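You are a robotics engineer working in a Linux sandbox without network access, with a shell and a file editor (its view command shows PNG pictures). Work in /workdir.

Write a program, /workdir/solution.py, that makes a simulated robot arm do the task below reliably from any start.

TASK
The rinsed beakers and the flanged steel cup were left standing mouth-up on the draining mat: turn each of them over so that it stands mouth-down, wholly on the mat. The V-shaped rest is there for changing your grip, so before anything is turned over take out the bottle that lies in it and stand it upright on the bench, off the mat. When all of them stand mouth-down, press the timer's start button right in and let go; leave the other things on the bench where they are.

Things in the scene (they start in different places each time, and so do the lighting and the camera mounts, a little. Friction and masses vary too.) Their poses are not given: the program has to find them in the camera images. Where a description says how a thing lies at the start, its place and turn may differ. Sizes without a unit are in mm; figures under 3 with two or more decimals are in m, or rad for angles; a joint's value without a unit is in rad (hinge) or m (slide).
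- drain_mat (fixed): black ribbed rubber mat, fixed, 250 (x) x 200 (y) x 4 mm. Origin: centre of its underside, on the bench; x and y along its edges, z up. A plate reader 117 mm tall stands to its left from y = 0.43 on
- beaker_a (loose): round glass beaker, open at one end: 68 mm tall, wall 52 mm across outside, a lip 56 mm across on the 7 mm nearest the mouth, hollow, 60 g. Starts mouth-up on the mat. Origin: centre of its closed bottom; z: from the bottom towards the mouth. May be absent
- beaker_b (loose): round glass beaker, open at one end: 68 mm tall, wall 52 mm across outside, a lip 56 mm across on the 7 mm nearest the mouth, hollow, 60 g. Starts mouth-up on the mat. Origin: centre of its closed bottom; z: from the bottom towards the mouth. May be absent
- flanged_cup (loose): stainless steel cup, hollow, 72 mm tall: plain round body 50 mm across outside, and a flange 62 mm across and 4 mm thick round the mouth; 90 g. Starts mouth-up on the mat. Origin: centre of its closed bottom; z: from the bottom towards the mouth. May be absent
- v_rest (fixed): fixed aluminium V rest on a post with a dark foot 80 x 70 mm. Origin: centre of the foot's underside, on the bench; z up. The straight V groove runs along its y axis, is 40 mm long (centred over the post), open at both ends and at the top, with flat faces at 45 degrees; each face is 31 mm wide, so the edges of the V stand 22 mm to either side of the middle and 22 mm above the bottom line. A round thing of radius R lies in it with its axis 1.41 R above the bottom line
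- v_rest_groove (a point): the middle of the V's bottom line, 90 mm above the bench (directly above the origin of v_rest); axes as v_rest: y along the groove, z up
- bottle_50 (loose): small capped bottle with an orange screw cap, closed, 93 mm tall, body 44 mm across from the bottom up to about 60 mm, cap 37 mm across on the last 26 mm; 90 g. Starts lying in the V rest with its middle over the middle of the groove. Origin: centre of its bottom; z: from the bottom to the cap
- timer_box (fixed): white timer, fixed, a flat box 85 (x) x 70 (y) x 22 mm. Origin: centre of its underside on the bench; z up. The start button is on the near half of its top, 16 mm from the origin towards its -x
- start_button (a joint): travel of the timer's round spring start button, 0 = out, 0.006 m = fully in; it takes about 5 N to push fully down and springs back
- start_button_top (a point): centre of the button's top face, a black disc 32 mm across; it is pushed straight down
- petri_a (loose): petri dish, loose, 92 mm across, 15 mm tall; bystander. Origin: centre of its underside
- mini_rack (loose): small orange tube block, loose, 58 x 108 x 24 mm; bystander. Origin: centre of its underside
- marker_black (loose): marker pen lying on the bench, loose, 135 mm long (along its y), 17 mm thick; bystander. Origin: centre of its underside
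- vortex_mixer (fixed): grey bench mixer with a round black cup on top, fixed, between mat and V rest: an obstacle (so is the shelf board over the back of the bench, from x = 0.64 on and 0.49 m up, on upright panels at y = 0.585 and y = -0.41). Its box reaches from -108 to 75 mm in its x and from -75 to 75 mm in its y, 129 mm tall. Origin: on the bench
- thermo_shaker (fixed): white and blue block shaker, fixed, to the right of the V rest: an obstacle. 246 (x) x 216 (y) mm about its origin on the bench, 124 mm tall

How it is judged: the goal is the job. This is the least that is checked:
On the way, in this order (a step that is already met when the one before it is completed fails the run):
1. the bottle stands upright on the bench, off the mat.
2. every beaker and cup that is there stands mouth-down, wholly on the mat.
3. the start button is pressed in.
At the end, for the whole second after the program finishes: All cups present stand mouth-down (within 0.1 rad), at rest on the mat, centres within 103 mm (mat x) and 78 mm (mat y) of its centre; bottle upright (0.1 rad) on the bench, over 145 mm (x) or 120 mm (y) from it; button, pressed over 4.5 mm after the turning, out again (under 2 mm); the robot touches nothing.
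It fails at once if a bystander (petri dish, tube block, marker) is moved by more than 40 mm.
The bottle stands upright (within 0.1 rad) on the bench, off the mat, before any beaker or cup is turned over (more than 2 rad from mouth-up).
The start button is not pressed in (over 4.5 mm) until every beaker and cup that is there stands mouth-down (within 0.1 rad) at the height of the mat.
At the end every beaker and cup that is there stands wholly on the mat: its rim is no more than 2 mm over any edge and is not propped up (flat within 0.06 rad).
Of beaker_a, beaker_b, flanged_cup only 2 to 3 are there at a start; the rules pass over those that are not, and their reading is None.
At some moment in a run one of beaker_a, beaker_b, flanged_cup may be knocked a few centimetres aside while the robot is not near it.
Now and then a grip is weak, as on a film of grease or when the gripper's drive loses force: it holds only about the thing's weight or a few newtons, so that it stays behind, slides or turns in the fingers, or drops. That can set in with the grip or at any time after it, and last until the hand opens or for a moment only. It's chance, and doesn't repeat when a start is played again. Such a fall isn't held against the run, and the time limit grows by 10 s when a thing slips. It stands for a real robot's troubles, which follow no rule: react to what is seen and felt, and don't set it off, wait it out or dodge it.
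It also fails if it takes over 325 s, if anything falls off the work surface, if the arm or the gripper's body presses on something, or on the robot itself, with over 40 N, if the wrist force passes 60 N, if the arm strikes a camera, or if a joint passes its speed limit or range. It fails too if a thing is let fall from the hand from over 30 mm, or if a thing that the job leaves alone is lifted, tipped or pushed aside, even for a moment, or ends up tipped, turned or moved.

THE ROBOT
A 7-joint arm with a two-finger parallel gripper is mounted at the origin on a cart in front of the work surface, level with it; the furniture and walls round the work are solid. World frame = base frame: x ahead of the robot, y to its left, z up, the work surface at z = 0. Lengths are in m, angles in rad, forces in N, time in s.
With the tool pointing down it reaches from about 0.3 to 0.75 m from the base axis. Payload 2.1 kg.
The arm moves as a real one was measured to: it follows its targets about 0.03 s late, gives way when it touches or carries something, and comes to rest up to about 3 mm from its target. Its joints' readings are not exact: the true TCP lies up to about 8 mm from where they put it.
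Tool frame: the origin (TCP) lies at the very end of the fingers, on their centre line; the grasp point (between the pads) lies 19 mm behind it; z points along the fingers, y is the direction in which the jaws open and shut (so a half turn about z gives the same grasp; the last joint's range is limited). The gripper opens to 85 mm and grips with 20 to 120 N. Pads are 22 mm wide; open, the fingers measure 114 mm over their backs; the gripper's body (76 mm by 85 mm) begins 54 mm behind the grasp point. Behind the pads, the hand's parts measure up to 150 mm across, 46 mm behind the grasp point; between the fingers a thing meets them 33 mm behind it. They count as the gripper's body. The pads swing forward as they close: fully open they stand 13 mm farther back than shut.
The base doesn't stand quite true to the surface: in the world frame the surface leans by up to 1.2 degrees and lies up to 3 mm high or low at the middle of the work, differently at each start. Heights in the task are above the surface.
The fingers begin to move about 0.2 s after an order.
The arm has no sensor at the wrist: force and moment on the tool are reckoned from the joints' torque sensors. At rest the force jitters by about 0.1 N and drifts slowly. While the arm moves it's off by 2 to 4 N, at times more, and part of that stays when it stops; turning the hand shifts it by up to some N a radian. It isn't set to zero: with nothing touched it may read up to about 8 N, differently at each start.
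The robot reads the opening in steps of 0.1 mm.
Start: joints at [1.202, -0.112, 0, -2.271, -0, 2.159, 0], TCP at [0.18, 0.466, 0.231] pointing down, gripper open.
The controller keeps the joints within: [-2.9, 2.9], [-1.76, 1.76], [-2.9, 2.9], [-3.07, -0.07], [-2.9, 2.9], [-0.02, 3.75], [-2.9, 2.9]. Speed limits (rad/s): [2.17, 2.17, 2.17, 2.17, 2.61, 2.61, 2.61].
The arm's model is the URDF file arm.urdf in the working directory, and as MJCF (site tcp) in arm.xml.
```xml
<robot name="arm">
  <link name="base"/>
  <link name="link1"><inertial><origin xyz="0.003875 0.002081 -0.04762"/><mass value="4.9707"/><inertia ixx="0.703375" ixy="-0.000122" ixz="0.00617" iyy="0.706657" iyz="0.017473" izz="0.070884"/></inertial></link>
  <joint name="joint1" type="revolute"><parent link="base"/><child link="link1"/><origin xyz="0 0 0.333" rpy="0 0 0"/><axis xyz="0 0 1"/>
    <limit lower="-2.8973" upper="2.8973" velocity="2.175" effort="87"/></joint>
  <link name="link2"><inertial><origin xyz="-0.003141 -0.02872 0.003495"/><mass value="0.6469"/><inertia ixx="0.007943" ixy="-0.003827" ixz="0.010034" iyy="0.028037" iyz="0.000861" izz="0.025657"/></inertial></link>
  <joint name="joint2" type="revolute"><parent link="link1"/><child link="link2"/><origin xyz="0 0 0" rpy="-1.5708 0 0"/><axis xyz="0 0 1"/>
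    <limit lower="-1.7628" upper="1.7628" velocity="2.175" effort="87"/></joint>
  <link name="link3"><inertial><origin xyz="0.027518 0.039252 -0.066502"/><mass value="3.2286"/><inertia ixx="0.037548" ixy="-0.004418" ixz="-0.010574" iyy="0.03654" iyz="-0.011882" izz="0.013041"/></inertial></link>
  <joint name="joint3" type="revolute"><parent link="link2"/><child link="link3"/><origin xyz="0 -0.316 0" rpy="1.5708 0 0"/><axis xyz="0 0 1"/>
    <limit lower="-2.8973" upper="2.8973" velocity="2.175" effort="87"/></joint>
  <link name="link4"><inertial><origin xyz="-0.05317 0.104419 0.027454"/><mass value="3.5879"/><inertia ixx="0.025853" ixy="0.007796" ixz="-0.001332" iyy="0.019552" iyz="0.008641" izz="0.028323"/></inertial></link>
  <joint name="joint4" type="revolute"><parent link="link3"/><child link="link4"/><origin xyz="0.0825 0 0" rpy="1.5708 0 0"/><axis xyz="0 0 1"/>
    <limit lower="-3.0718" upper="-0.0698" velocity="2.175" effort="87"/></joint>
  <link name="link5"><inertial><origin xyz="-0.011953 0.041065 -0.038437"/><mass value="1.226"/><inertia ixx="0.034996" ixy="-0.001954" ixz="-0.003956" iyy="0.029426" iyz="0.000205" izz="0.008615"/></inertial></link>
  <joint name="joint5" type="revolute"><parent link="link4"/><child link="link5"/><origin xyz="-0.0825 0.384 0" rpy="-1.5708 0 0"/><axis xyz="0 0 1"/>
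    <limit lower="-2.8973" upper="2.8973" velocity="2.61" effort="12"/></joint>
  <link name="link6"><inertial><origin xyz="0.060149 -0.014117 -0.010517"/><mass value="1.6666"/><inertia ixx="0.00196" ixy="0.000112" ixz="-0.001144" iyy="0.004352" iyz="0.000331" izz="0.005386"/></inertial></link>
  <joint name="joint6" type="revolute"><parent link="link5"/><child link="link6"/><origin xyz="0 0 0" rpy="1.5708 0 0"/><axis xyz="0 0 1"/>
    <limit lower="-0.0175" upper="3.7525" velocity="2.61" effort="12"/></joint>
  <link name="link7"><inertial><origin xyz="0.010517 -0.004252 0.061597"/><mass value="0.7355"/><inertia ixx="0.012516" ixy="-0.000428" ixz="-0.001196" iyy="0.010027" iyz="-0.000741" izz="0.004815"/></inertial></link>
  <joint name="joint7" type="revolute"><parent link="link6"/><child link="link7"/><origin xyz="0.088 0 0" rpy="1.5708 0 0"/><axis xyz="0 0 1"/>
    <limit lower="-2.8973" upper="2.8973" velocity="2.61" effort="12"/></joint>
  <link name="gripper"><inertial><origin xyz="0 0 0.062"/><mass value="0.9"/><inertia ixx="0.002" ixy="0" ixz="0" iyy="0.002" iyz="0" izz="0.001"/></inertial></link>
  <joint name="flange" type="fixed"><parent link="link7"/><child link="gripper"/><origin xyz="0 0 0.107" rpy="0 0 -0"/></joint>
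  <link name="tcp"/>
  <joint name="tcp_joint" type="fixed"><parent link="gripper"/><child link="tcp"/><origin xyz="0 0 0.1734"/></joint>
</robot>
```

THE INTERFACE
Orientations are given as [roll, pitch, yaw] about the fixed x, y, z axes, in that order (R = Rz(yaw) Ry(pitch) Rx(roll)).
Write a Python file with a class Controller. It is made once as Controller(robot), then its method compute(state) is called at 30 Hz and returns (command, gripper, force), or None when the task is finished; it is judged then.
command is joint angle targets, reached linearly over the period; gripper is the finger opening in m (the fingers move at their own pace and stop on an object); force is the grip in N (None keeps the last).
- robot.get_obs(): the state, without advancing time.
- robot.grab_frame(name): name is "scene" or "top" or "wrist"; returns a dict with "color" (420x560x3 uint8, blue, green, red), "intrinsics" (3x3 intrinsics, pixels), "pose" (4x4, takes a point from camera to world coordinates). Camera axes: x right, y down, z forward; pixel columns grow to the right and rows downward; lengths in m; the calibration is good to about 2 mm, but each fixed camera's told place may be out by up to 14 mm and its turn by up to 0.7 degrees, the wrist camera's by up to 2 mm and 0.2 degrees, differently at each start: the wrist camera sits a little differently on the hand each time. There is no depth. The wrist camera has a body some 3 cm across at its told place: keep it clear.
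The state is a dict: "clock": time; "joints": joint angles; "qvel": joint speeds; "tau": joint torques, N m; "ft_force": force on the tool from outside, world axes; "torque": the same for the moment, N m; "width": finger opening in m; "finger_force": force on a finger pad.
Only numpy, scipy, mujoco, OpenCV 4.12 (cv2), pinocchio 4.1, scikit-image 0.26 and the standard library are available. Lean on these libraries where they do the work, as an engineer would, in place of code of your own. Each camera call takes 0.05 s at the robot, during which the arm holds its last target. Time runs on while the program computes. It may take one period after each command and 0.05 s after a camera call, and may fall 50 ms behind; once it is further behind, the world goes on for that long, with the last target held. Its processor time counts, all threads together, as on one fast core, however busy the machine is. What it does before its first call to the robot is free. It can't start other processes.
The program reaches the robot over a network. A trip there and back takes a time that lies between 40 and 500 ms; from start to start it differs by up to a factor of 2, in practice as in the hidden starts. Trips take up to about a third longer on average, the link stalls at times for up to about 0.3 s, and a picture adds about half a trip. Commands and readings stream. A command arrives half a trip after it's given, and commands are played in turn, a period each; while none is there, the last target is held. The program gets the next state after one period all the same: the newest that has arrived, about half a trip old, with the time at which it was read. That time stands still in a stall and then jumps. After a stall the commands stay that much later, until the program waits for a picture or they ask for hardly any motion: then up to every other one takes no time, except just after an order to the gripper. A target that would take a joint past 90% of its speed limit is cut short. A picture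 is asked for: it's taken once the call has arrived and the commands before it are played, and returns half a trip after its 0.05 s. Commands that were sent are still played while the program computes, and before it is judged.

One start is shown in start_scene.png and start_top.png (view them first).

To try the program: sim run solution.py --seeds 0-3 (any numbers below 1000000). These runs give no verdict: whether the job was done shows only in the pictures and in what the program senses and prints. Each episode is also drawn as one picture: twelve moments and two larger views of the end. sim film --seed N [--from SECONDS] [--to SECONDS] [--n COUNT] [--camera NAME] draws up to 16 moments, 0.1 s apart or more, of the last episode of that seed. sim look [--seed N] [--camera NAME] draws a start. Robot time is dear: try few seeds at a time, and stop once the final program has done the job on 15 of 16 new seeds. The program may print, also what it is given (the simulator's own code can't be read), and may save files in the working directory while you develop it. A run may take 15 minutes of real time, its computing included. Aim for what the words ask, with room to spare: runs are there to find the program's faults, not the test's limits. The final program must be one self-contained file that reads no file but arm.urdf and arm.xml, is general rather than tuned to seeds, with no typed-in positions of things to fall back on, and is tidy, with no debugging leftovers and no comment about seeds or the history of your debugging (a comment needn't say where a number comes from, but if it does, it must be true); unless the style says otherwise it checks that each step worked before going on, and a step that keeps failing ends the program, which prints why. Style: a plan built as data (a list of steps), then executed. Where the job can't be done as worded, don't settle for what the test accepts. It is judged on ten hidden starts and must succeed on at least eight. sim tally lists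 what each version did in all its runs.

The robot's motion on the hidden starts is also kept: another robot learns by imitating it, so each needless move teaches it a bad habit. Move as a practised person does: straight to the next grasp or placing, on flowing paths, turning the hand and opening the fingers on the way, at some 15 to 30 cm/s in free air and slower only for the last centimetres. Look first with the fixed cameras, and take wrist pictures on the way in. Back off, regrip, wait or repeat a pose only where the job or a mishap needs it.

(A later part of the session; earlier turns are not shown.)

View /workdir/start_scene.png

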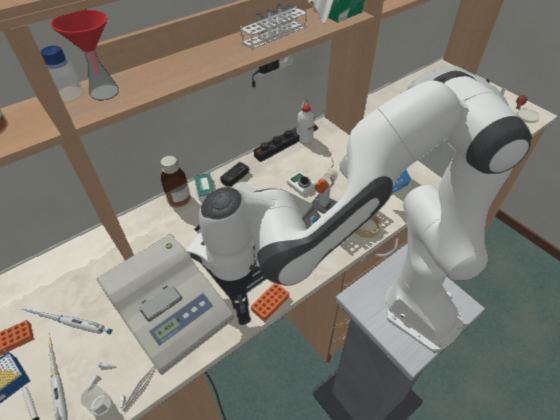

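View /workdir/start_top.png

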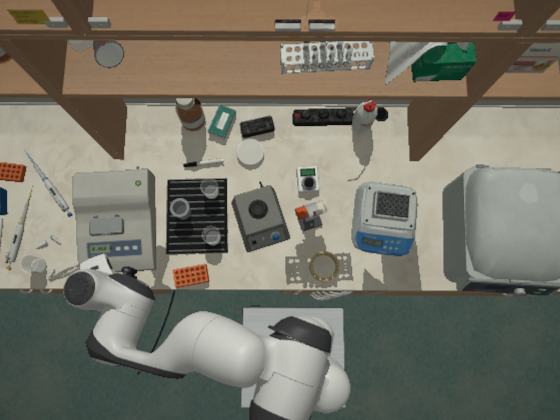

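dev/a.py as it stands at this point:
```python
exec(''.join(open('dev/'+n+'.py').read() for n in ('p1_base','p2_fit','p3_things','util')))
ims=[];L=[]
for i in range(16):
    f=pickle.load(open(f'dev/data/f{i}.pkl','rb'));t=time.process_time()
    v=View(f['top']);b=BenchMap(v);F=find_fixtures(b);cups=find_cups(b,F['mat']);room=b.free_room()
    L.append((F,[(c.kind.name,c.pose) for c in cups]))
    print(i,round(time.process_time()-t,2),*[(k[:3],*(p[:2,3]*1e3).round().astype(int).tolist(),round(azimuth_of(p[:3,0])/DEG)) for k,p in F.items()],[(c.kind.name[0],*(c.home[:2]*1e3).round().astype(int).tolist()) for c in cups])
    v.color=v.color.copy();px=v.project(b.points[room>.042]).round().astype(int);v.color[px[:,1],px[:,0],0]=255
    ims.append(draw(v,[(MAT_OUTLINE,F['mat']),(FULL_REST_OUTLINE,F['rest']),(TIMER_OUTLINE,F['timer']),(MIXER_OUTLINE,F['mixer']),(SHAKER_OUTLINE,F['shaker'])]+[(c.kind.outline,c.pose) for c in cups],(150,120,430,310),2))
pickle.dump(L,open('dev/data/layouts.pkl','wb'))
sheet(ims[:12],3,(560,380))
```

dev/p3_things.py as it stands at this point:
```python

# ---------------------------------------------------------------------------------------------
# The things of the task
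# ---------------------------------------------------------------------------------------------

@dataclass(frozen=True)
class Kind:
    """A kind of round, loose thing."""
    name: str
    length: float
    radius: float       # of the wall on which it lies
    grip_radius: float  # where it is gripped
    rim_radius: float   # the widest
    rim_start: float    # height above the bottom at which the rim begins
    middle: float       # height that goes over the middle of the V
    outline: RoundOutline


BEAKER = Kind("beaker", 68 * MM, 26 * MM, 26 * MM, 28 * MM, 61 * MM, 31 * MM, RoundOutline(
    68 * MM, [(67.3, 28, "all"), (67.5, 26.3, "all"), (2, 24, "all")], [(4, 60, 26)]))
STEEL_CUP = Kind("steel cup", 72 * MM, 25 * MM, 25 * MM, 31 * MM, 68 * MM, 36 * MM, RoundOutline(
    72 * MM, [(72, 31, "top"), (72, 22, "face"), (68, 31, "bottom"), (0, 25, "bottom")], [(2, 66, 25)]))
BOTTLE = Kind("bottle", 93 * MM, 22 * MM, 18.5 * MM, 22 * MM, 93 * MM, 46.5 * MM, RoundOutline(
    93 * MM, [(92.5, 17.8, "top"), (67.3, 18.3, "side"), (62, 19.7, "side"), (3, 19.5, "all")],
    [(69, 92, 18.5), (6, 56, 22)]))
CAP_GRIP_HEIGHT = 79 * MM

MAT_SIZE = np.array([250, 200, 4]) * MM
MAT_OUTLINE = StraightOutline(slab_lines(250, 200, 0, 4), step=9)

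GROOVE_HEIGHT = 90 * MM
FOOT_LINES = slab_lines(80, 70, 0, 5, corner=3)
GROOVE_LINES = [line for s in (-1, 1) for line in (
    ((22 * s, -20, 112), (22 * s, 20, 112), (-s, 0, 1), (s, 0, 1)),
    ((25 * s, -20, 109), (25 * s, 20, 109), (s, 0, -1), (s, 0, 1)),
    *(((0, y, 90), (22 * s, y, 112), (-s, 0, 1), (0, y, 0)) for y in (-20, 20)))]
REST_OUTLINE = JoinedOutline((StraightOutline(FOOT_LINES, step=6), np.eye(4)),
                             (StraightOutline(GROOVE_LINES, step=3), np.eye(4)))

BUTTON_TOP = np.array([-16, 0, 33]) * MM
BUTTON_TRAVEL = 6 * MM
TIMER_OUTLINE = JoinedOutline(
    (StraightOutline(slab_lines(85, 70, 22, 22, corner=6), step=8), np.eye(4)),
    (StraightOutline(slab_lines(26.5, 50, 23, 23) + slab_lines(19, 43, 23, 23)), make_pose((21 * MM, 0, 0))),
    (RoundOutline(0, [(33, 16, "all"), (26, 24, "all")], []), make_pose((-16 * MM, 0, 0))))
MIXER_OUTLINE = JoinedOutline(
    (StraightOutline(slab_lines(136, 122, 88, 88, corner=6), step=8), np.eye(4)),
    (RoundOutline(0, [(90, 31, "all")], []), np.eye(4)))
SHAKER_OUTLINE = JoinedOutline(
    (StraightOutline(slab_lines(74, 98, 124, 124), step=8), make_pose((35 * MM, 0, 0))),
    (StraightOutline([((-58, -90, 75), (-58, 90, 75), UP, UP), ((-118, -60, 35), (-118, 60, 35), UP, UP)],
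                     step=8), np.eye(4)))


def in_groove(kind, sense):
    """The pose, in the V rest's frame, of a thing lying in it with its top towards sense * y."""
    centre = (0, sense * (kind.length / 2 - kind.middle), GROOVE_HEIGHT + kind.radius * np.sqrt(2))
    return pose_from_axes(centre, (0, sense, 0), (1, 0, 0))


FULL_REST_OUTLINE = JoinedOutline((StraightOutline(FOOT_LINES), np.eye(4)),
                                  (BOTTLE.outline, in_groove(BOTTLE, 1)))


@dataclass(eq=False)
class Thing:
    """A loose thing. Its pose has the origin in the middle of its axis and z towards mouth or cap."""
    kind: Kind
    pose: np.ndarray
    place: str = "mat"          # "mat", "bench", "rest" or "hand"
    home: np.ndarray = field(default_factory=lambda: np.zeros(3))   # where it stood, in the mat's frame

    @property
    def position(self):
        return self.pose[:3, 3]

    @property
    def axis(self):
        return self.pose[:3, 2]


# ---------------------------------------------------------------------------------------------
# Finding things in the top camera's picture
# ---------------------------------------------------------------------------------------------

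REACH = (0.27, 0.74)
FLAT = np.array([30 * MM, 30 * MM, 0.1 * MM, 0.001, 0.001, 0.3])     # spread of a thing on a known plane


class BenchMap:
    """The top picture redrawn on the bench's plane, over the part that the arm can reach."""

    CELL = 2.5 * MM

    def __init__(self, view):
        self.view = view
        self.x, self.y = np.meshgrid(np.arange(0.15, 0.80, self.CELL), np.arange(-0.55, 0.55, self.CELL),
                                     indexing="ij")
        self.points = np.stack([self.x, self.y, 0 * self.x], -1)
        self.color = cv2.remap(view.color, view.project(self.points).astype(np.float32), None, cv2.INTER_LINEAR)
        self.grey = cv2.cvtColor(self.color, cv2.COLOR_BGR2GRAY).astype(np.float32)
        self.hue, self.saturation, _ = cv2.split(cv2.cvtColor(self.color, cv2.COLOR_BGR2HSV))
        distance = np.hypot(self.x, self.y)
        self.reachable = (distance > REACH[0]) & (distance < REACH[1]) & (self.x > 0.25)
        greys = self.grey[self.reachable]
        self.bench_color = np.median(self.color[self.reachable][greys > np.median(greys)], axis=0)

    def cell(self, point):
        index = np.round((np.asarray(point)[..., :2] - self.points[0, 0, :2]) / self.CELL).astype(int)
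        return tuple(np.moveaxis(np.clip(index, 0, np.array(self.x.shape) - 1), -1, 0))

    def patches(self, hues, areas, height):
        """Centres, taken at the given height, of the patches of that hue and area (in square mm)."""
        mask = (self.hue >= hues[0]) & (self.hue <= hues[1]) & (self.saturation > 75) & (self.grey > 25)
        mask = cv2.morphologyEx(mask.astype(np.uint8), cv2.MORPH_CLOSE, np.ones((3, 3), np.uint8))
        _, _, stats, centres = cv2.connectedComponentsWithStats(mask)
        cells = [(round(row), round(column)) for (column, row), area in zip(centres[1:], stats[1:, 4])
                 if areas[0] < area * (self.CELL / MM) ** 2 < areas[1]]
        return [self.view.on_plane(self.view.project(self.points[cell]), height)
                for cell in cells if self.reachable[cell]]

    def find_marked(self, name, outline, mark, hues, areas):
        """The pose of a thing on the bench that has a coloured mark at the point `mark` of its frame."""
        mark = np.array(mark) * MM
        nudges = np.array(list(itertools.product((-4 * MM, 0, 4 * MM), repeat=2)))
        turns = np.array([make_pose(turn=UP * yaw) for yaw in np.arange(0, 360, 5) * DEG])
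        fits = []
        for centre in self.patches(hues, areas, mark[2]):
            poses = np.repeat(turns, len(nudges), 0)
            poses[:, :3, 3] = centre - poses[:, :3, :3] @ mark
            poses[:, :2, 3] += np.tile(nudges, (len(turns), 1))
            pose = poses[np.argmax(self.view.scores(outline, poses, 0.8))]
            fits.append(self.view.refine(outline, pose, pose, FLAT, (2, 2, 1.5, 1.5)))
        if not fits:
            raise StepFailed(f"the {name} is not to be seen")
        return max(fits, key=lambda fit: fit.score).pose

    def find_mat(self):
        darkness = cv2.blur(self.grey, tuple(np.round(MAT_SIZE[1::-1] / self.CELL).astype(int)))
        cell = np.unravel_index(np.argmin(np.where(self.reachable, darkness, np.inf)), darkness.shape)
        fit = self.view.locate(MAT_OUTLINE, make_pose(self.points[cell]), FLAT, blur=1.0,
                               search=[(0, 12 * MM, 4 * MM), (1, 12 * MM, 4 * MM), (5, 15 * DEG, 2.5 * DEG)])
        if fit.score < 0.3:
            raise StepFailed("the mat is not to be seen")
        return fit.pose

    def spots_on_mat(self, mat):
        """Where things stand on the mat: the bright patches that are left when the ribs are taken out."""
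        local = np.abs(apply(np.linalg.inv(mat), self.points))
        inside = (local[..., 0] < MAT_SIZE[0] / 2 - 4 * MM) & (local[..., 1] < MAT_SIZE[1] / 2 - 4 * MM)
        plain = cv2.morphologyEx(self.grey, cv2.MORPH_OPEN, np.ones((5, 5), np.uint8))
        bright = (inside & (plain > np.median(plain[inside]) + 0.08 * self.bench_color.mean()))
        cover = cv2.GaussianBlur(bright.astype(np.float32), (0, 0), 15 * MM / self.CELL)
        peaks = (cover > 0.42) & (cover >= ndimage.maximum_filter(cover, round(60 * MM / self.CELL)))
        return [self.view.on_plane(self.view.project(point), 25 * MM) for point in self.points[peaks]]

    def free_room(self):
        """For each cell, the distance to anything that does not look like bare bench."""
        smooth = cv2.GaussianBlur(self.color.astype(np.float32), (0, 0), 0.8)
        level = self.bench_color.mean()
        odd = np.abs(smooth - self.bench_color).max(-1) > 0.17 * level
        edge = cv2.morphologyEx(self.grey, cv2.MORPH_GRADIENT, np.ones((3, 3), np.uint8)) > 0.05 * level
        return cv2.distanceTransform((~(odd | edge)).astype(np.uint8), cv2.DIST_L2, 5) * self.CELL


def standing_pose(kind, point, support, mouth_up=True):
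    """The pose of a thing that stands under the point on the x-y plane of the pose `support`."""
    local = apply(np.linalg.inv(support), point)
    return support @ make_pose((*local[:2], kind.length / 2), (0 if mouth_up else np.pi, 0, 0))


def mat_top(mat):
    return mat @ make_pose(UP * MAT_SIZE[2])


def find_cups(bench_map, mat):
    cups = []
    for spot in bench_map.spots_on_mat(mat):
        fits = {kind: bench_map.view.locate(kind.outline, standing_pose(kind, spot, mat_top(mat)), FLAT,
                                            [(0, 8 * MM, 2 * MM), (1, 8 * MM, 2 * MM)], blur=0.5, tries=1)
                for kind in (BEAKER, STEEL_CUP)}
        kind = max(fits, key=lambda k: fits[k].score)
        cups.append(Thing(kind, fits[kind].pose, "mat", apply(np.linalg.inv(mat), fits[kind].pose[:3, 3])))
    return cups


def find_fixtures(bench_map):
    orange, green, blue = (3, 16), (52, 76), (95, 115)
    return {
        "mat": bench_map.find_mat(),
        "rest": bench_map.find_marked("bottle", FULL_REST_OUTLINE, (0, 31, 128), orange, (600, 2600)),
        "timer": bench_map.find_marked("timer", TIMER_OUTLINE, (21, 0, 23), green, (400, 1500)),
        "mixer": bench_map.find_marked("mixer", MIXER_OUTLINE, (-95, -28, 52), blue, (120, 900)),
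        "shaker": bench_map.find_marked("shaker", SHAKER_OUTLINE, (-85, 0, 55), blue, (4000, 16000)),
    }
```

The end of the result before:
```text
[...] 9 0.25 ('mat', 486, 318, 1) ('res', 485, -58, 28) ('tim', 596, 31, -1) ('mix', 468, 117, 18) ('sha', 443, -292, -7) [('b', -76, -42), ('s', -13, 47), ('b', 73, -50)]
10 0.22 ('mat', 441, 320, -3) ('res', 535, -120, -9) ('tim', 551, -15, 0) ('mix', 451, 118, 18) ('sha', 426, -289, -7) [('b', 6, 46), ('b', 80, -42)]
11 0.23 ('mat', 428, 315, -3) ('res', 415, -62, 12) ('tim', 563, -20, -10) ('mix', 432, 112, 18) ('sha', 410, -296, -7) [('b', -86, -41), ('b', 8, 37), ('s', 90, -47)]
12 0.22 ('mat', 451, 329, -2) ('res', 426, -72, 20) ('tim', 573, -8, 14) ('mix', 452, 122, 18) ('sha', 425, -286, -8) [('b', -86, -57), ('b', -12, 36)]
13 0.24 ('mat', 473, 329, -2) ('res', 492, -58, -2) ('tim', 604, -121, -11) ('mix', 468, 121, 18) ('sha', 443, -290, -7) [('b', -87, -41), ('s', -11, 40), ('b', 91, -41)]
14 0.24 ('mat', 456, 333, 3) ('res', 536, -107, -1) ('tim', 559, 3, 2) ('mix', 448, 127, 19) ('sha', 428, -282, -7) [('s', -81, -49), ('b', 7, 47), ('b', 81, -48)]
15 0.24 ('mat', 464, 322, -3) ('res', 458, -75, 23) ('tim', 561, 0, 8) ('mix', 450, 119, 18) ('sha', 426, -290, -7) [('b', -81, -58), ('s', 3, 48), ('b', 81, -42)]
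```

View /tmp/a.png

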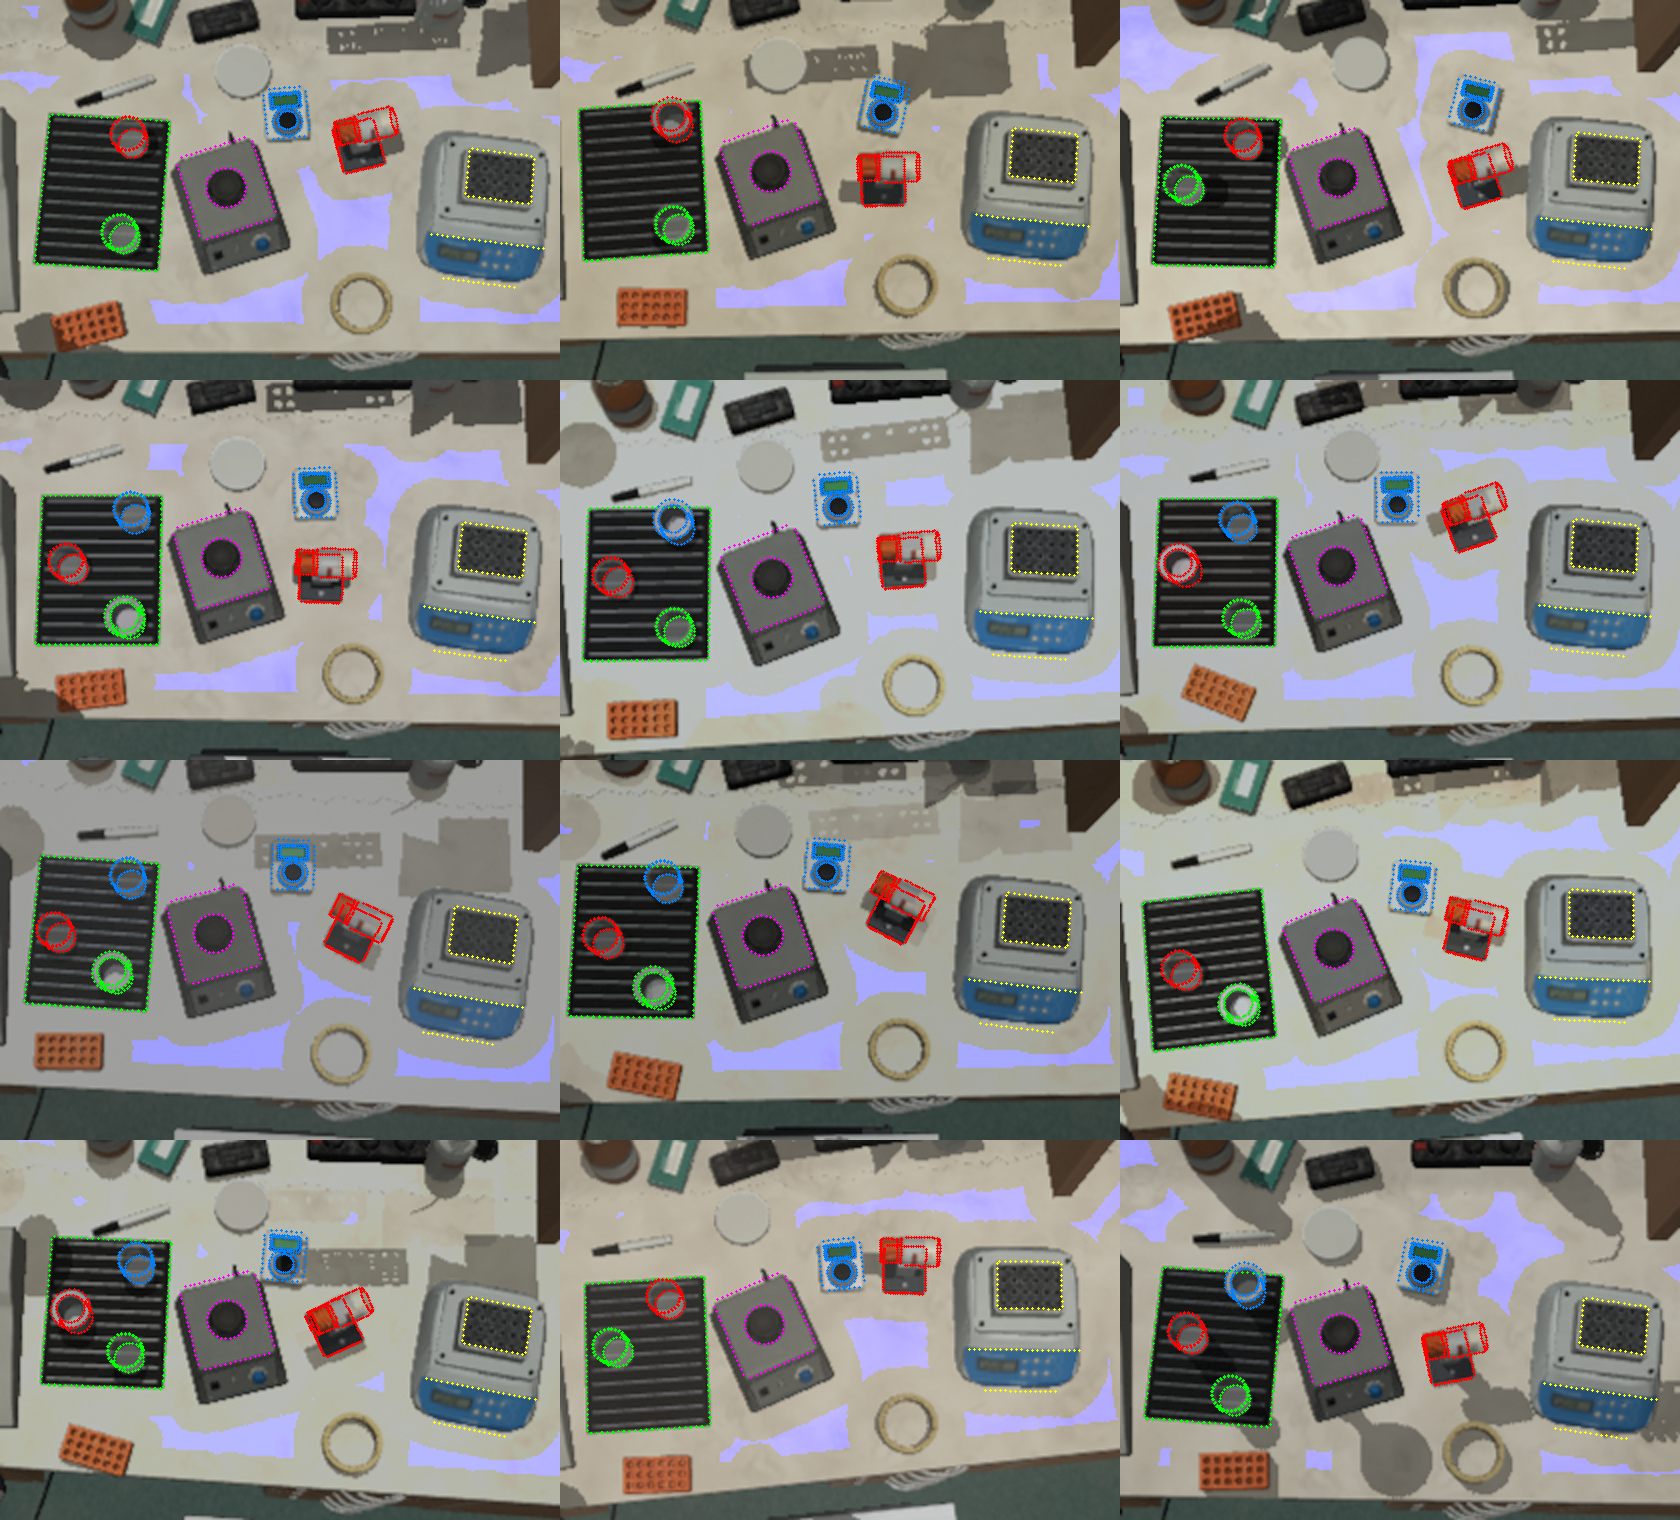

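```bash
cd /workdir; sed -i 's/((-118, -60, 35), (-118, 60, 35)/((-110, -60, 35), (-110, 60, 35)/' dev/p3_things.py
sed -i '/import xml.etree/d' dev/p1_base.py
cat > dev/p4_arm.py <<'E'

# ---------------------------------------------------------------------------------------------
# The arm: kinematics, clearances and paths
# ---------------------------------------------------------------------------------------------

OPEN = 85 * MM
PAD_HALF_WIDTH = 11 * MM
WRIST_CAMERA = np.array([-75, -3, -142]) * MM   # in the tool frame
JOINT_LOW = np.array([-2.7, -1.5, -2.7, -2.92, -2.7, 0.9, -2.78])
JOINT_HIGH = np.array([2.7, 1.5, 2.7, -0.5, 2.7, 3.6, 2.78])
FAR = 40 * MM       # clearances are measured up to this
SAFE = 9 * MM       # the least clearance that is planned with


def pad_setback(width):
    """How far the ends of the pads stand behind the TCP; each hangs on a link 57.5 mm long."""
    return 57.2 * MM - np.sqrt((57.5 * MM) ** 2 - (width / 2 - 5.7 * MM) ** 2)


def finger_corners(width):
    """Corners, in the tool frame, of boxes round the fingers and round their links."""
    inner, tip = width / 2 / MM, -pad_setback(width) / MM
    boxes = [((-12, 12), (inner - 1, inner + 9), (tip - 38, tip + 1)),
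             ((-14, 14), (inner + 4, inner + 19), (tip - 45, tip - 14)),
             ((-20, 20), (inner, inner + 33), (tip - 70, tip - 38))]
    return [np.array(list(itertools.product(*box))) * (MM, side * MM, MM) for box in boxes for side in (-1, 1)]


class Arm:
    """A MuJoCo model of the arm, with simple solids round its links, its hand and the obstacles."""

    LINKS = [("link4", (0, 0, -0.06, 0, 0, 0.06), 0.065),
             ("link5", (0, 0, -0.36, 0, 0, -0.22), 0.062),
             ("link5", (0, 0.03, -0.2, 0, 0.085, -0.08), 0.045),
             ("link5", (0, 0.085, 0, 0, 0, 0), 0.056),
             ("link6", (0.088, -0.03, 0, 0.088, 0.04, 0), 0.05),
             ("link7", (0, 0, 0.08, 0.04, 0.04, 0.08), 0.034)]
    # name: centre and half sizes in the thing's frame
    BOXES = {"bench": ((0.7, 0, -0.05), (0.5, 1.5, 0.05)),
             "reader": ((0.45, 0.58, 0.0585), (0.2, 0.15, 0.0585)),
             "shelf": ((0.84, 0, 0.69), (0.2, 1.0, 0.2)),
             "left panel": ((0.84, 0.585, 0.3), (0.2, 0.015, 0.3)),
             "right panel": ((0.84, -0.41, 0.3), (0.2, 0.015, 0.3)),
             "under shelf": ((0.93, 0, 0.11), (0.2, 1.0, 0.11)),
             "pedestal": ((-0.02, 0, 0.2), (0.11, 0.11, 0.2)),
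             "mixer": ((-0.0165, 0, 0.0645), (0.0915, 0.075, 0.0645)),
             "shaker": ((0, 0, 0.062), (0.123, 0.108, 0.062)),
             "timer": ((0, 0, 0.017), (0.0425, 0.035, 0.017)),
             "rest": ((0, 0, 0.056), (0.025, 0.02, 0.056))}
    THINGS = 4

    def __init__(self):
        spec = mujoco.MjSpec.from_file("arm.xml")
        box, cylinder, capsule = (getattr(mujoco.mjtGeom, "mjGEOM_" + s) for s in ("BOX", "CYLINDER", "CAPSULE"))
        moving, standing = dict(contype=1, conaffinity=0), dict(contype=0, conaffinity=1, margin=FAR)
        for link, ends, radius in self.LINKS:
            spec.body(link).add_geom(type=capsule, fromto=ends, size=(radius, 0, 0), **moving)
        hand = spec.worldbody.add_body(name="hand", mocap=True)
        hand.add_geom(name="fingers", type=box, pos=(0, 0, -0.029), size=(0.012, 0.057, 0.025), **moving)
        hand.add_geom(name="knuckles", type=box, pos=(0, 0, -0.088), size=(0.02, 0.075, 0.035), **moving)
        hand.add_geom(type=cylinder, pos=(0, 0, -0.15), size=(0.043, 0.075, 0), **moving)
        hand.add_geom(type=capsule, fromto=(*WRIST_CAMERA, -0.03, 0, -0.16), size=(0.021, 0, 0), **moving)
        spec.worldbody.add_body(name="load", mocap=True).add_geom(
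            name="load", type=cylinder, size=(0.031, 0.047, 0), **moving)
        for name, (centre, size) in self.BOXES.items():
            spec.worldbody.add_body(name=name, mocap=True).add_geom(
                name=name, type=box, pos=centre, size=size, **standing)
        for i in range(self.THINGS):
            spec.worldbody.add_body(name=f"thing {i}", mocap=True).add_geom(
                name=f"thing {i}", type=cylinder, size=(0.031, 0.047, 0), **standing)
        # Only the links collide with bodies that MuJoCo takes to be fixed, so the rest get free joints.
        for name in ("hand", "load"):
            spec.body(name).mocap = False
            spec.body(name).add_freejoint()
        self.model = spec.compile()
        self.data = mujoco.MjData(self.model)
        self.bare = mujoco.MjModel.from_xml_path("arm.xml")
        self.bare_data = mujoco.MjData(self.bare)

    def tool_pose(self, joints):
        self.bare_data.qpos[:] = joints
        mujoco.mj_kinematics(self.bare, self.bare_data)
        pose = np.eye(4)
        pose[:3, :3], pose[:3, 3] = self.bare_data.site_xmat[0].reshape(3, 3), self.bare_data.site_xpos[0]
        return pose

    @staticmethod
    def rough_joints(tool):
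        """An elbow-up posture near the one that reaches the tool pose."""
        wrist = tool[:3, 3] - 0.28 * tool[:3, 2]
        swing, lean = azimuth_of(wrist), np.cross(-UP, tool[:3, 2])
        upright = make_pose(turn=-unit(lean) * angle_between(-UP, tool[:3, 2]))[:3, :3] @ tool[:3, 0]
        spin = (swing - azimuth_of(upright) + np.pi) % (2 * np.pi) - np.pi
        stretch = np.hypot(*wrist[:2]) - 0.45
        return np.array([swing, 2.4 * stretch, 0, -2.3 + 3 * stretch, 0, 2.2, spin])

    def solve(self, tool, start=None):
        """Joints that reach the tool pose, or None. Without `start` the elbow is kept up."""
        posture = self.rough_joints(tool) if start is None else np.array(start)
        joints, jacobian = np.clip(posture, JOINT_LOW, JOINT_HIGH), np.zeros((6, 7))
        for count in range(25):
            pose = self.tool_pose(joints)
            error = np.concatenate([tool[:3, 3] - pose[:3, 3], turn_of(tool[:3, :3] @ pose[:3, :3].T)])
            if np.abs(error).max() < 1e-4:
                return joints
            mujoco.mj_comPos(self.bare, self.bare_data)
            mujoco.mj_jacSite(self.bare, self.bare_data, jacobian[:3], jacobian[3:], 0)
            # A joint near its limit moves less; while far from the pose, the posture is held on to.
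            give = np.clip(np.minimum(joints - JOINT_LOW, JOINT_HIGH - joints) / 0.3, 0.03, 1)
            pull = 0.5 * give * (posture - joints) * (1, 0, 1, 0, 0, 0, 0) * (count < 4)
            scaled = jacobian * give
            step = pull + scaled.T @ np.linalg.solve(scaled @ jacobian.T + 1e-5 * np.eye(6), error - jacobian @ pull)
            joints = np.clip(joints + step / max(1, np.abs(step).max() / 0.6), JOINT_LOW, JOINT_HIGH)
        return None

    def arrange(self, fixtures, things, opening=OPEN, load=None, touching=()):
        """Sets the scene for clearance(). load: (kind, pose in the tool frame) of what is held;
        touching: names of obstacles that the fingers and the load may come close to."""
        away = make_pose(-5 * UP)
        poses = {name: pose for name, pose in fixtures.items() if name in self.BOXES}
        for i, thing in itertools.zip_longest(range(self.THINGS), things):
            poses[f"thing {i}"] = thing.pose if thing else away
            if thing:
                self.model.geom(f"thing {i}").size[:2] = thing.kind.rim_radius, thing.kind.length / 2
        for name, pose in poses.items():
            index = self.model.body(name).mocapid[0]
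            self.data.mocap_pos[index] = pose[:3, 3]
            mujoco.mju_mat2Quat(self.data.mocap_quat[index], pose[:3, :3].flatten())
        self.model.geom("fingers").size[1] = opening / 2 + 15 * MM
        self.model.geom("knuckles").size[1] = opening / 2 + 33 * MM
        self.load = load[1] if load else None
        if load:
            self.model.geom("load").size[:2] = load[0].rim_radius, load[0].length / 2
        self.excused = np.zeros((self.model.ngeom,) * 2, bool)
        for pair in itertools.product(("fingers", "load"), touching):
            a, b = (self.model.geom(name).id for name in pair)
            self.excused[a, b] = self.excused[b, a] = True

    def clearance(self, tool=None, joints=None):
        """The least distance to an obstacle, of the whole arm or, without joints, of the hand alone."""
        tool = self.tool_pose(joints) if tool is None else tool
        self.data.qpos[:7] = 0 if joints is None else joints
        for at, pose in ((7, tool), (14, make_pose(5 * UP) if self.load is None else tool @ self.load)):
            self.data.qpos[at:at + 3] = pose[:3, 3]
            mujoco.mju_mat2Quat(self.data.qpos[at + 3:at + 7], pose[:3, :3].flatten())
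        mujoco.mj_kinematics(self.model, self.data)
        mujoco.mj_collision(self.model, self.data)
        contact = self.data.contact
        return contact.dist[~self.excused[contact.geom[:, 0], contact.geom[:, 1]]].min(initial=FAR)

    @staticmethod
    def curve(controls, count=48):
        """Joints along the smooth curve that starts and ends at the first and last control point."""
        degree = min(3, len(controls) - 1)
        knots = np.r_[[0] * degree, np.linspace(0, 1, len(controls) - degree + 1), [1] * degree]
        return BSpline(knots, np.array(controls), degree)(np.linspace(0, 1, count))

    def through(self, start, tools):
        """Control points from start through nearby tool poses."""
        controls = [start]
        for tool in tools:
            controls.append(self.solve(tool, controls[-1]))
            if controls[-1] is None:
                raise StepFailed("a pose on the way is out of reach")
        return controls

    def route(self, controls, goal):
        """A curve that leaves along the given control points and arches as little as it can to the goal."""
        start = controls[-1]
        ends = [self.tool_pose(joints)[:3, 3] for joints in (start, goal)]
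        wanted = min(18 * MM, 0.85 * self.clearance(joints=start), 0.85 * self.clearance(joints=goal))
        best = (-np.inf, None)
        for rise in np.array([0, 25, 50, 80, 115, 160, 220]) * MM:
            vias = []
            for share in (0.1, 0.5, 0.9) if rise else (0.33, 0.67):
                joints = start + (goal - start) * share
                tool = self.tool_pose(joints)
                straight = ends[0] + (ends[1] - ends[0]) * share
                tool[:3, 3] = straight
                tool[2, 3] = max(straight[2], min(ends[0][2], ends[1][2]) + rise)
                solved = self.solve(tool, joints)
                vias.append(joints if solved is None else solved)
            path = self.curve([*controls, *vias, goal])
            leaving = round(len(path) * (len(controls) - 1) / (len(controls) + len(vias) + 1))
            least = min(self.clearance(joints=joints) for joints in path[leaving + 1::2])
            best = max(best, (least, path), key=lambda option: option[0])
            if least >= wanted:
                break
        if best[0] < min(wanted, SAFE / 2):
            raise StepFailed("no free way was found")
        return best[1]

    def timed(self, path, slow_start=False, end_speed=None):
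        """The path as one joint target a period: brisk in free air, slow near the ends that touch."""
        poses = np.array([self.tool_pose(joints) for joints in path])
        lengths = np.linalg.norm(np.diff(poses[:, :3, 3], axis=0), axis=1)
        turns = np.array([np.linalg.norm(turn_of(a.T @ b)) for a, b in zip(poses[:-1, :3, :3], poses[1:, :3, :3])])
        gone = np.cumsum(lengths) - lengths / 2
        speed = np.full(len(lengths), 0.28)
        if slow_start:
            speed = np.minimum(speed, 0.07 + 5 * gone)
        if end_speed:
            speed = np.minimum(speed, end_speed + 4 * (lengths.sum() - gone))
        spans = np.linalg.norm([lengths / speed, turns / 1.7, np.abs(np.diff(path, axis=0)).max(1) / 1.45], 4, axis=0)
        times = np.r_[0, np.cumsum(spans + 1e-6)]
        ticks = np.linspace(0, times[-1], int(times[-1] / PERIOD) + 2)
        targets = np.column_stack([np.interp(ticks, times, joint) for joint in path.T])
        # Smoothing over a third of a second eases the start, the end and every change of speed.
        window = np.hanning(13 if times[-1] > 0.9 else 9)[1:-1]
        padded = np.pad(targets, ((len(window) // 2,) * 2, (0, 0)), mode="edge")
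        return ndimage.convolve1d(padded, window / window.sum(), axis=0, mode="nearest")[1:]

E
cat > dev/p5_plan.py <<'E'

# ---------------------------------------------------------------------------------------------
# Choosing grips and places
# ---------------------------------------------------------------------------------------------

GRIP_FORCE = 40
PAD_OVERLAP = 10.5 * MM     # how far the pads' corners pass the axis: well short of the edges of the V
UPRIGHT = 20 * DEG          # a thing whose axis is this near to vertical is taken to stand


@dataclass
class Reach:
    """A tool pose at which the fingers close or open, and the pose from which it is approached."""
    tool: np.ndarray
    hover: np.ndarray
    clearance: float = FAR
    cost: float = 0.0
    joints: np.ndarray = None   # at the hover pose
    place: str = ""


def grip_pose(kind, slant, side):
    """The tool's pose in the thing's frame: the hand comes from +x, `slant` away from the thing's +z.
    For side = 1 the wrist camera is on the hand's +z side."""
    sin, cos = np.sin(slant), np.cos(slant)
    if kind is BOTTLE:
        height = CAP_GRIP_HEIGHT if slant < 65 * DEG else kind.length / 2 - 8 * MM
    elif slant < 90 * DEG:
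        overhang = np.sqrt(kind.rim_radius ** 2 - kind.radius ** 2)
        height = min(kind.length / 2, kind.rim_start - 4 * MM - (PAD_HALF_WIDTH + overhang * cos) / sin)
    else:
        height = kind.length / 2 - 3 * MM
    depth = (PAD_OVERLAP - PAD_HALF_WIDTH * abs(cos)) / sin + pad_setback(2 * kind.grip_radius)
    forward = -np.array([sin, 0, cos])
    return pose_from_axes(UP * (height - kind.length / 2) + depth * forward, forward, (0, -side, 0))


def stands(pose):
    return abs(pose[2, 2]) > np.cos(UPRIGHT)


def hover_over(tool, standing):
    back, rise = (55 * MM, 38 * MM) if standing else (35 * MM, 22 * MM)
    return shifted(tool, rise * UP - back * tool[:3, 2])


def effort(start, end):
    """About how long the arm takes from one posture to another."""
    return np.linalg.norm((end - start) * (1.3, 1.0, 1.0, 0.8, 0.5, 0.5, 0.55))


def crowding(clearance):
    return 2.0 * max(0.0, 1 - clearance / (28 * MM)) ** 2


class Scene:
    """Where everything is believed to be, and the grips and places that are free in it."""

    def __init__(self, arm, top_view):
        self.arm = arm
        self.bench_map = BenchMap(top_view)
        self.room = self.bench_map.free_room()
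        self.fixtures = find_fixtures(self.bench_map)
        self.as_mapped = dict(self.fixtures)
        self.cups = find_cups(self.bench_map, self.fixtures["mat"])
        self.bottle = Thing(BOTTLE, self.fixtures["rest"] @ in_groove(BOTTLE, 1), "rest")
        self.measured = set()

    @property
    def things(self):
        return [self.bottle, *self.cups]

    def correct(self, name, pose):
        """Takes a fixture's pose from a wrist picture. What is near it moves along, as the errors
        of the top camera and of the joints' readings are alike for neighbours."""
        groups = {"mat": ("mat", "mixer"), "rest": ("rest", "shaker", "timer", "bench")}
        names = groups[name] if self.measured else groups["mat"] + groups["rest"]
        shift = pose[:3, 3] - self.fixtures[name][:3, 3]
        change = pose @ np.linalg.inv(self.fixtures[name])
        for thing in self.things:
            if thing.place in names:
                thing.pose = change @ thing.pose if thing.place == name else shifted(thing.pose, shift)
        for other in set(names) - {"bench"}:
            self.fixtures[other] = shifted(self.fixtures[other], shift)
        self.fixtures[name] = pose
        self.measured.add(name)

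    def from_map(self, point):
        """Where a point of the top picture lies for the arm, going by the nearer of mat and V rest."""
        name = min(("mat", "rest"), key=lambda n: np.linalg.norm(self.as_mapped[n][:2, 3] - point[:2]))
        return point + self.fixtures[name][:3, 3] - self.as_mapped[name][:3, 3]

    def arrange(self, without=None, opening=OPEN, load=None, touching=()):
        things = [thing for thing in self.things if thing is not without and thing.place != "hand"]
        self.arm.arrange(self.fixtures, things, opening, load, touching)

    def screened(self, reaches):
        """Those of the reaches at which the hand is clear, with their cost raised where it is tight."""
        free = []
        for reach in reaches:
            reach.clearance = self.arm.clearance(reach.tool)
            reach.joints = self.arm.rough_joints(reach.hover)
            if reach.clearance >= SAFE and abs(reach.joints[6]) < JOINT_HIGH[6] + 0.3:
                reach.cost += crowding(reach.clearance)
                free.append(reach)
        return free

    def reachable(self, reach):
        """Whether the whole arm can make the reach; if so its joints are filled in."""
        hover = self.arm.solve(reach.hover)
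        there = None if hover is None else self.arm.solve(reach.tool, hover)
        if there is None or min(np.min(j - JOINT_LOW) for j in (hover, there)) < 0.04 \
                or min(np.min(JOINT_HIGH - j) for j in (hover, there)) < 0.04:
            return False
        reach.joints = hover
        return min(self.arm.clearance(joints=j) for j in (hover, (hover + there) / 2, there)) >= SAFE

    def grips(self, thing, slant, side):
        """Reaches that take hold of the thing at that slant."""
        grip = grip_pose(thing.kind, slant, side)
        if stands(thing.pose):
            sides = [(heading(azimuth), 0) for azimuth in np.arange(0, 360, 15) * DEG]
        else:
            rolls = [0] if thing.place == "rest" else np.array([0, -12, 12]) * DEG
            sides = [(make_pose(turn=thing.axis * roll)[:3, 2], 3 * abs(roll)) for roll in rolls]
        tools = [(pose_from_axes(thing.position, thing.axis, np.cross(thing.axis, out)) @ grip, cost)
                 for out, cost in sides]
        return [Reach(tool, hover_over(tool, stands(thing.pose)), cost=cost) for tool, cost in tools]

    def mat_spots(self, thing):
        """(point, cost) on the mat, the cheapest being where the thing stood, a little further in."""
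        mat = mat_top(self.fixtures["mat"])
        limit = np.array([76, 46, 0]) * MM
        home = np.clip(thing.home, -limit, limit)
        grid = [limit * (x, y, 0) for x in (-1, -0.5, 0, 0.5, 1) for y in (-1, 0, 1)]
        near = [np.clip(home + step, -1.15 * limit, 1.15 * limit)
                for step in np.array([(0, 0, 0), (16, 0, 0), (-16, 0, 0), (0, 16, 0), (0, -16, 0)]) * MM]
        others = [cup.position if cup.place == "mat" else apply(mat, cup.home) for cup in self.cups if cup is not thing]
        spots = []
        for local in near + grid:
            point = apply(mat, local)
            gap = min((np.linalg.norm((point - other)[:2]) for other in others), default=1)
            if gap > 78 * MM:
                spots.append((point, 8 * np.linalg.norm(local - home) + 25 * max(0, 115 * MM - gap)))
        return sorted(spots, key=lambda spot: spot[1])

    def bench_spots(self, near):
        """(point, cost) on bare bench, well off the mat and out of the way of the V rest."""
        points = self.bench_map.points[::4, ::4].reshape(-1, 3)
        room = self.room[::4, ::4].ravel()
        off_mat = (np.abs(apply(np.linalg.inv(self.as_mapped["mat"]), points))[:, :2] - MAT_SIZE[:2] / 2).max(1)
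        off_rest = np.linalg.norm(points - self.as_mapped["rest"][:3, 3], axis=1)
        distance = np.linalg.norm(points, axis=1)
        usable = ((room > 33 * MM) & (off_mat > 70 * MM) & (off_rest > 85 * MM) & (points[:, 0] > 0.25)
                  & (points[:, 0] < 0.68) & (distance > REACH[0]) & (distance < REACH[1]))
        cost = (3 * np.linalg.norm(points - near, axis=1) + 60 * np.maximum(0, 52 * MM - room)
                + 10 * np.maximum(0, 130 * MM - off_rest))
        spots = []
        for i in sorted(np.flatnonzero(usable), key=cost.__getitem__):
            if all(np.linalg.norm(points[i] - points[j]) > 45 * MM for j in spots):
                spots.append(i)
                if len(spots) == 10:
                    break
        return [(self.from_map(points[i]), cost[i]) for i in spots]

    def puts(self, thing, held, goal, most):
        """Reaches that bring the thing, held at that pose in the tool frame, to the goal."""
        kind, grip = thing.kind, np.linalg.inv(held)
        # Turn the thing's frame about its axis so that the hand comes from +x.
        grip = make_pose(turn=-UP * azimuth_of(np.cross(grip[:3, 1], UP) * np.sign(
            np.cross(grip[:3, 1], UP) @ -grip[:3, 2]))) @ grip
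        if goal == "rest":
            rest = self.fixtures["rest"]
            lying = [rest @ in_groove(kind, sense) for sense in (-1, 1)]
            poses = [(pose_from_axes(p[:3, 3], p[:3, 2], np.cross(p[:3, 2], rest[:3, 2])), 0) for p in lying]
        else:
            spots = self.bench_spots(thing.position) if goal == "bench" else self.mat_spots(thing)
            axis = UP if goal != "mat" else -UP
            poses = [(pose_from_axes(point + UP * kind.length / 2, axis, np.cross(axis, heading(azimuth))), cost)
                     for point, cost in spots[:most] for azimuth in np.arange(0, 360, 20) * DEG]
        rise = UP * (38 * MM if goal == "rest" else 50 * MM)
        return [Reach(pose @ grip, shifted(pose @ grip, rise), cost=cost, place=goal) for pose, cost in poses]

    def arrange_for_put(self, thing, held, goal):
        self.arrange(thing, release_opening(thing.kind, goal), (thing.kind, held),
                     ("rest",) if goal == "rest" else ("bench",))

    def arrange_for_grip(self, thing):
        self.arrange(thing, grip_opening(thing), touching=("rest",) if thing.place == "rest" else ("bench",))

    def choose_put(self, thing, held, goal, joints):
        self.arrange_for_put(thing, held, goal)
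        for most in (4, 20):
            options = self.screened(self.puts(thing, held, goal, most))
            for put in sorted(options, key=lambda put: put.cost + effort(joints, put.joints))[:25]:
                if self.reachable(put):
                    return put
        raise StepFailed(f"no free place for the {thing.kind.name} ({goal})")

    def choose_grip(self, thing, goal, joints):
        """The grip, with its pose in the thing's frame, from which the thing gets to the goal most easily."""
        for slants in grip_slants(thing, goal):
            pairs = []
            for (slant, extra), side in itertools.product(slants, (1, -1)):
                self.arrange_for_grip(thing)
                grips = self.screened(self.grips(thing, slant * DEG, side))
                if not grips:
                    continue
                held = np.linalg.inv(grip_pose(thing.kind, slant * DEG, side))
                self.arrange_for_put(thing, held, goal)
                puts = self.screened(self.puts(thing, held, goal, 4 if extra < 1 else 10))
                for grip in grips:
                    there = extra + grip.cost + effort(joints, grip.joints)
                    pairs += [(there + put.cost + effort(grip.joints, put.joints), grip, put, held) for put in puts]
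            known = {}
            for _, grip, put, held in sorted(pairs, key=lambda pair: pair[0]):
                if id(grip) not in known:
                    self.arrange_for_grip(thing)
                    known[id(grip)] = self.reachable(grip)
                if known[id(grip)] and id(put) not in known:
                    self.arrange_for_put(thing, held, goal)
                    known[id(put)] = self.reachable(put)
                if known[id(grip)] and known[id(put)]:
                    return grip, put
        raise StepFailed(f"no free grip on the {thing.kind.name}")


def grip_slants(thing, goal):
    """(slant in degrees, extra cost) of the grips to try: the usual ones, then those for a tight spot."""
    if thing.kind is BOTTLE:
        return [[(40, 0)], [(30, 1), (50, 1), (60, 1)]]
    if goal == "mat":
        return [[(145, 0)], [(135, 1), (152, 1), (125, 1)]]
    return [[(55, 0), (47, 0.4)], [(62, 1), (40, 1)]]


def grip_opening(thing):
    return 70 * MM if thing.kind is BOTTLE else min(OPEN, 2 * thing.kind.radius + 30 * MM)


def release_opening(kind, goal):
    return 2 * kind.radius + (20 * MM if goal == "mat" else 30 * MM)

E
cat > dev/b.py <<'E'
exec(''.join(open('dev/'+n+'.py').read() for n in ('p1_base','p2_fit','p3_things','p4_arm','p5_plan','util')))
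np.set_printoptions(precision=2)
arm=Arm()
def desc(r):
    z=r.tool[:3,2];return f"tilt {angle_between(z,-UP)/DEG:.0f} lean {azimuth_of(-z)/DEG:4.0f} cam{'U' if r.tool[2,0]<0 else 'D'} clr {r.clearance*1e3:.0f} p {(r.tool[:2,3]*1e3).round()} q{r.joints}"
for i in map(int,sys.argv[1:]):
    f=pickle.load(open(f'dev/data/f{i}.pkl','rb'));S=Scene(arm,View(f['top']));q=f['st']['joints'];print('seed',i)
    for th,goal in [(S.bottle,'bench')]+[(c,g) for c in S.cups for g in ('rest','mat')]:
        t=time.process_time()
        g,p=S.choose_grip(th,goal,q);t1=time.process_time()
        S.arrange();T=arm.tool_pose(q);a=arm.timed(arm.route(arm.through(q,[shifted(T,.03*UP-.03*T[:3,2])]),g.joints),True);t2=time.process_time()
        held=np.linalg.inv(g.tool)@th.pose;th.place='hand';S.arrange(load=(th.kind,held),opening=.052)
        q=arm.solve(g.tool,g.joints);path=arm.route(arm.through(q,[shifted(g.tool,.045*UP)]),p.joints);b=arm.timed(path,True)
        th.pose=p.tool@held;th.place=goal;q=arm.solve(p.tool,p.joints)
        print(f' {th.kind.name[:5]} {t1-t:.2f} {t2-t1:.2f} {len(a)/30:.1f}s',desc(g),f'\n     {goal:6s} {len(b)/30:.1f}s zmax {max(arm.tool_pose(j)[2,3] for j in b):.2f}',desc(p))
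E
OMP_NUM_THREADS=1 python3 dev/b.py 3 5 9
```

```text
seed 3
Traceback (most recent call last):
  File "/workdir/dev/b.py", line 10, in <module>
    g,p=S.choose_grip(th,goal,q);t1=time.process_time()
        ~~~~~~~~~~~~~^^^^^^^^^^^
  File "<string>", line 927, in choose_grip
StepFailed: no free grip on the bottle
```

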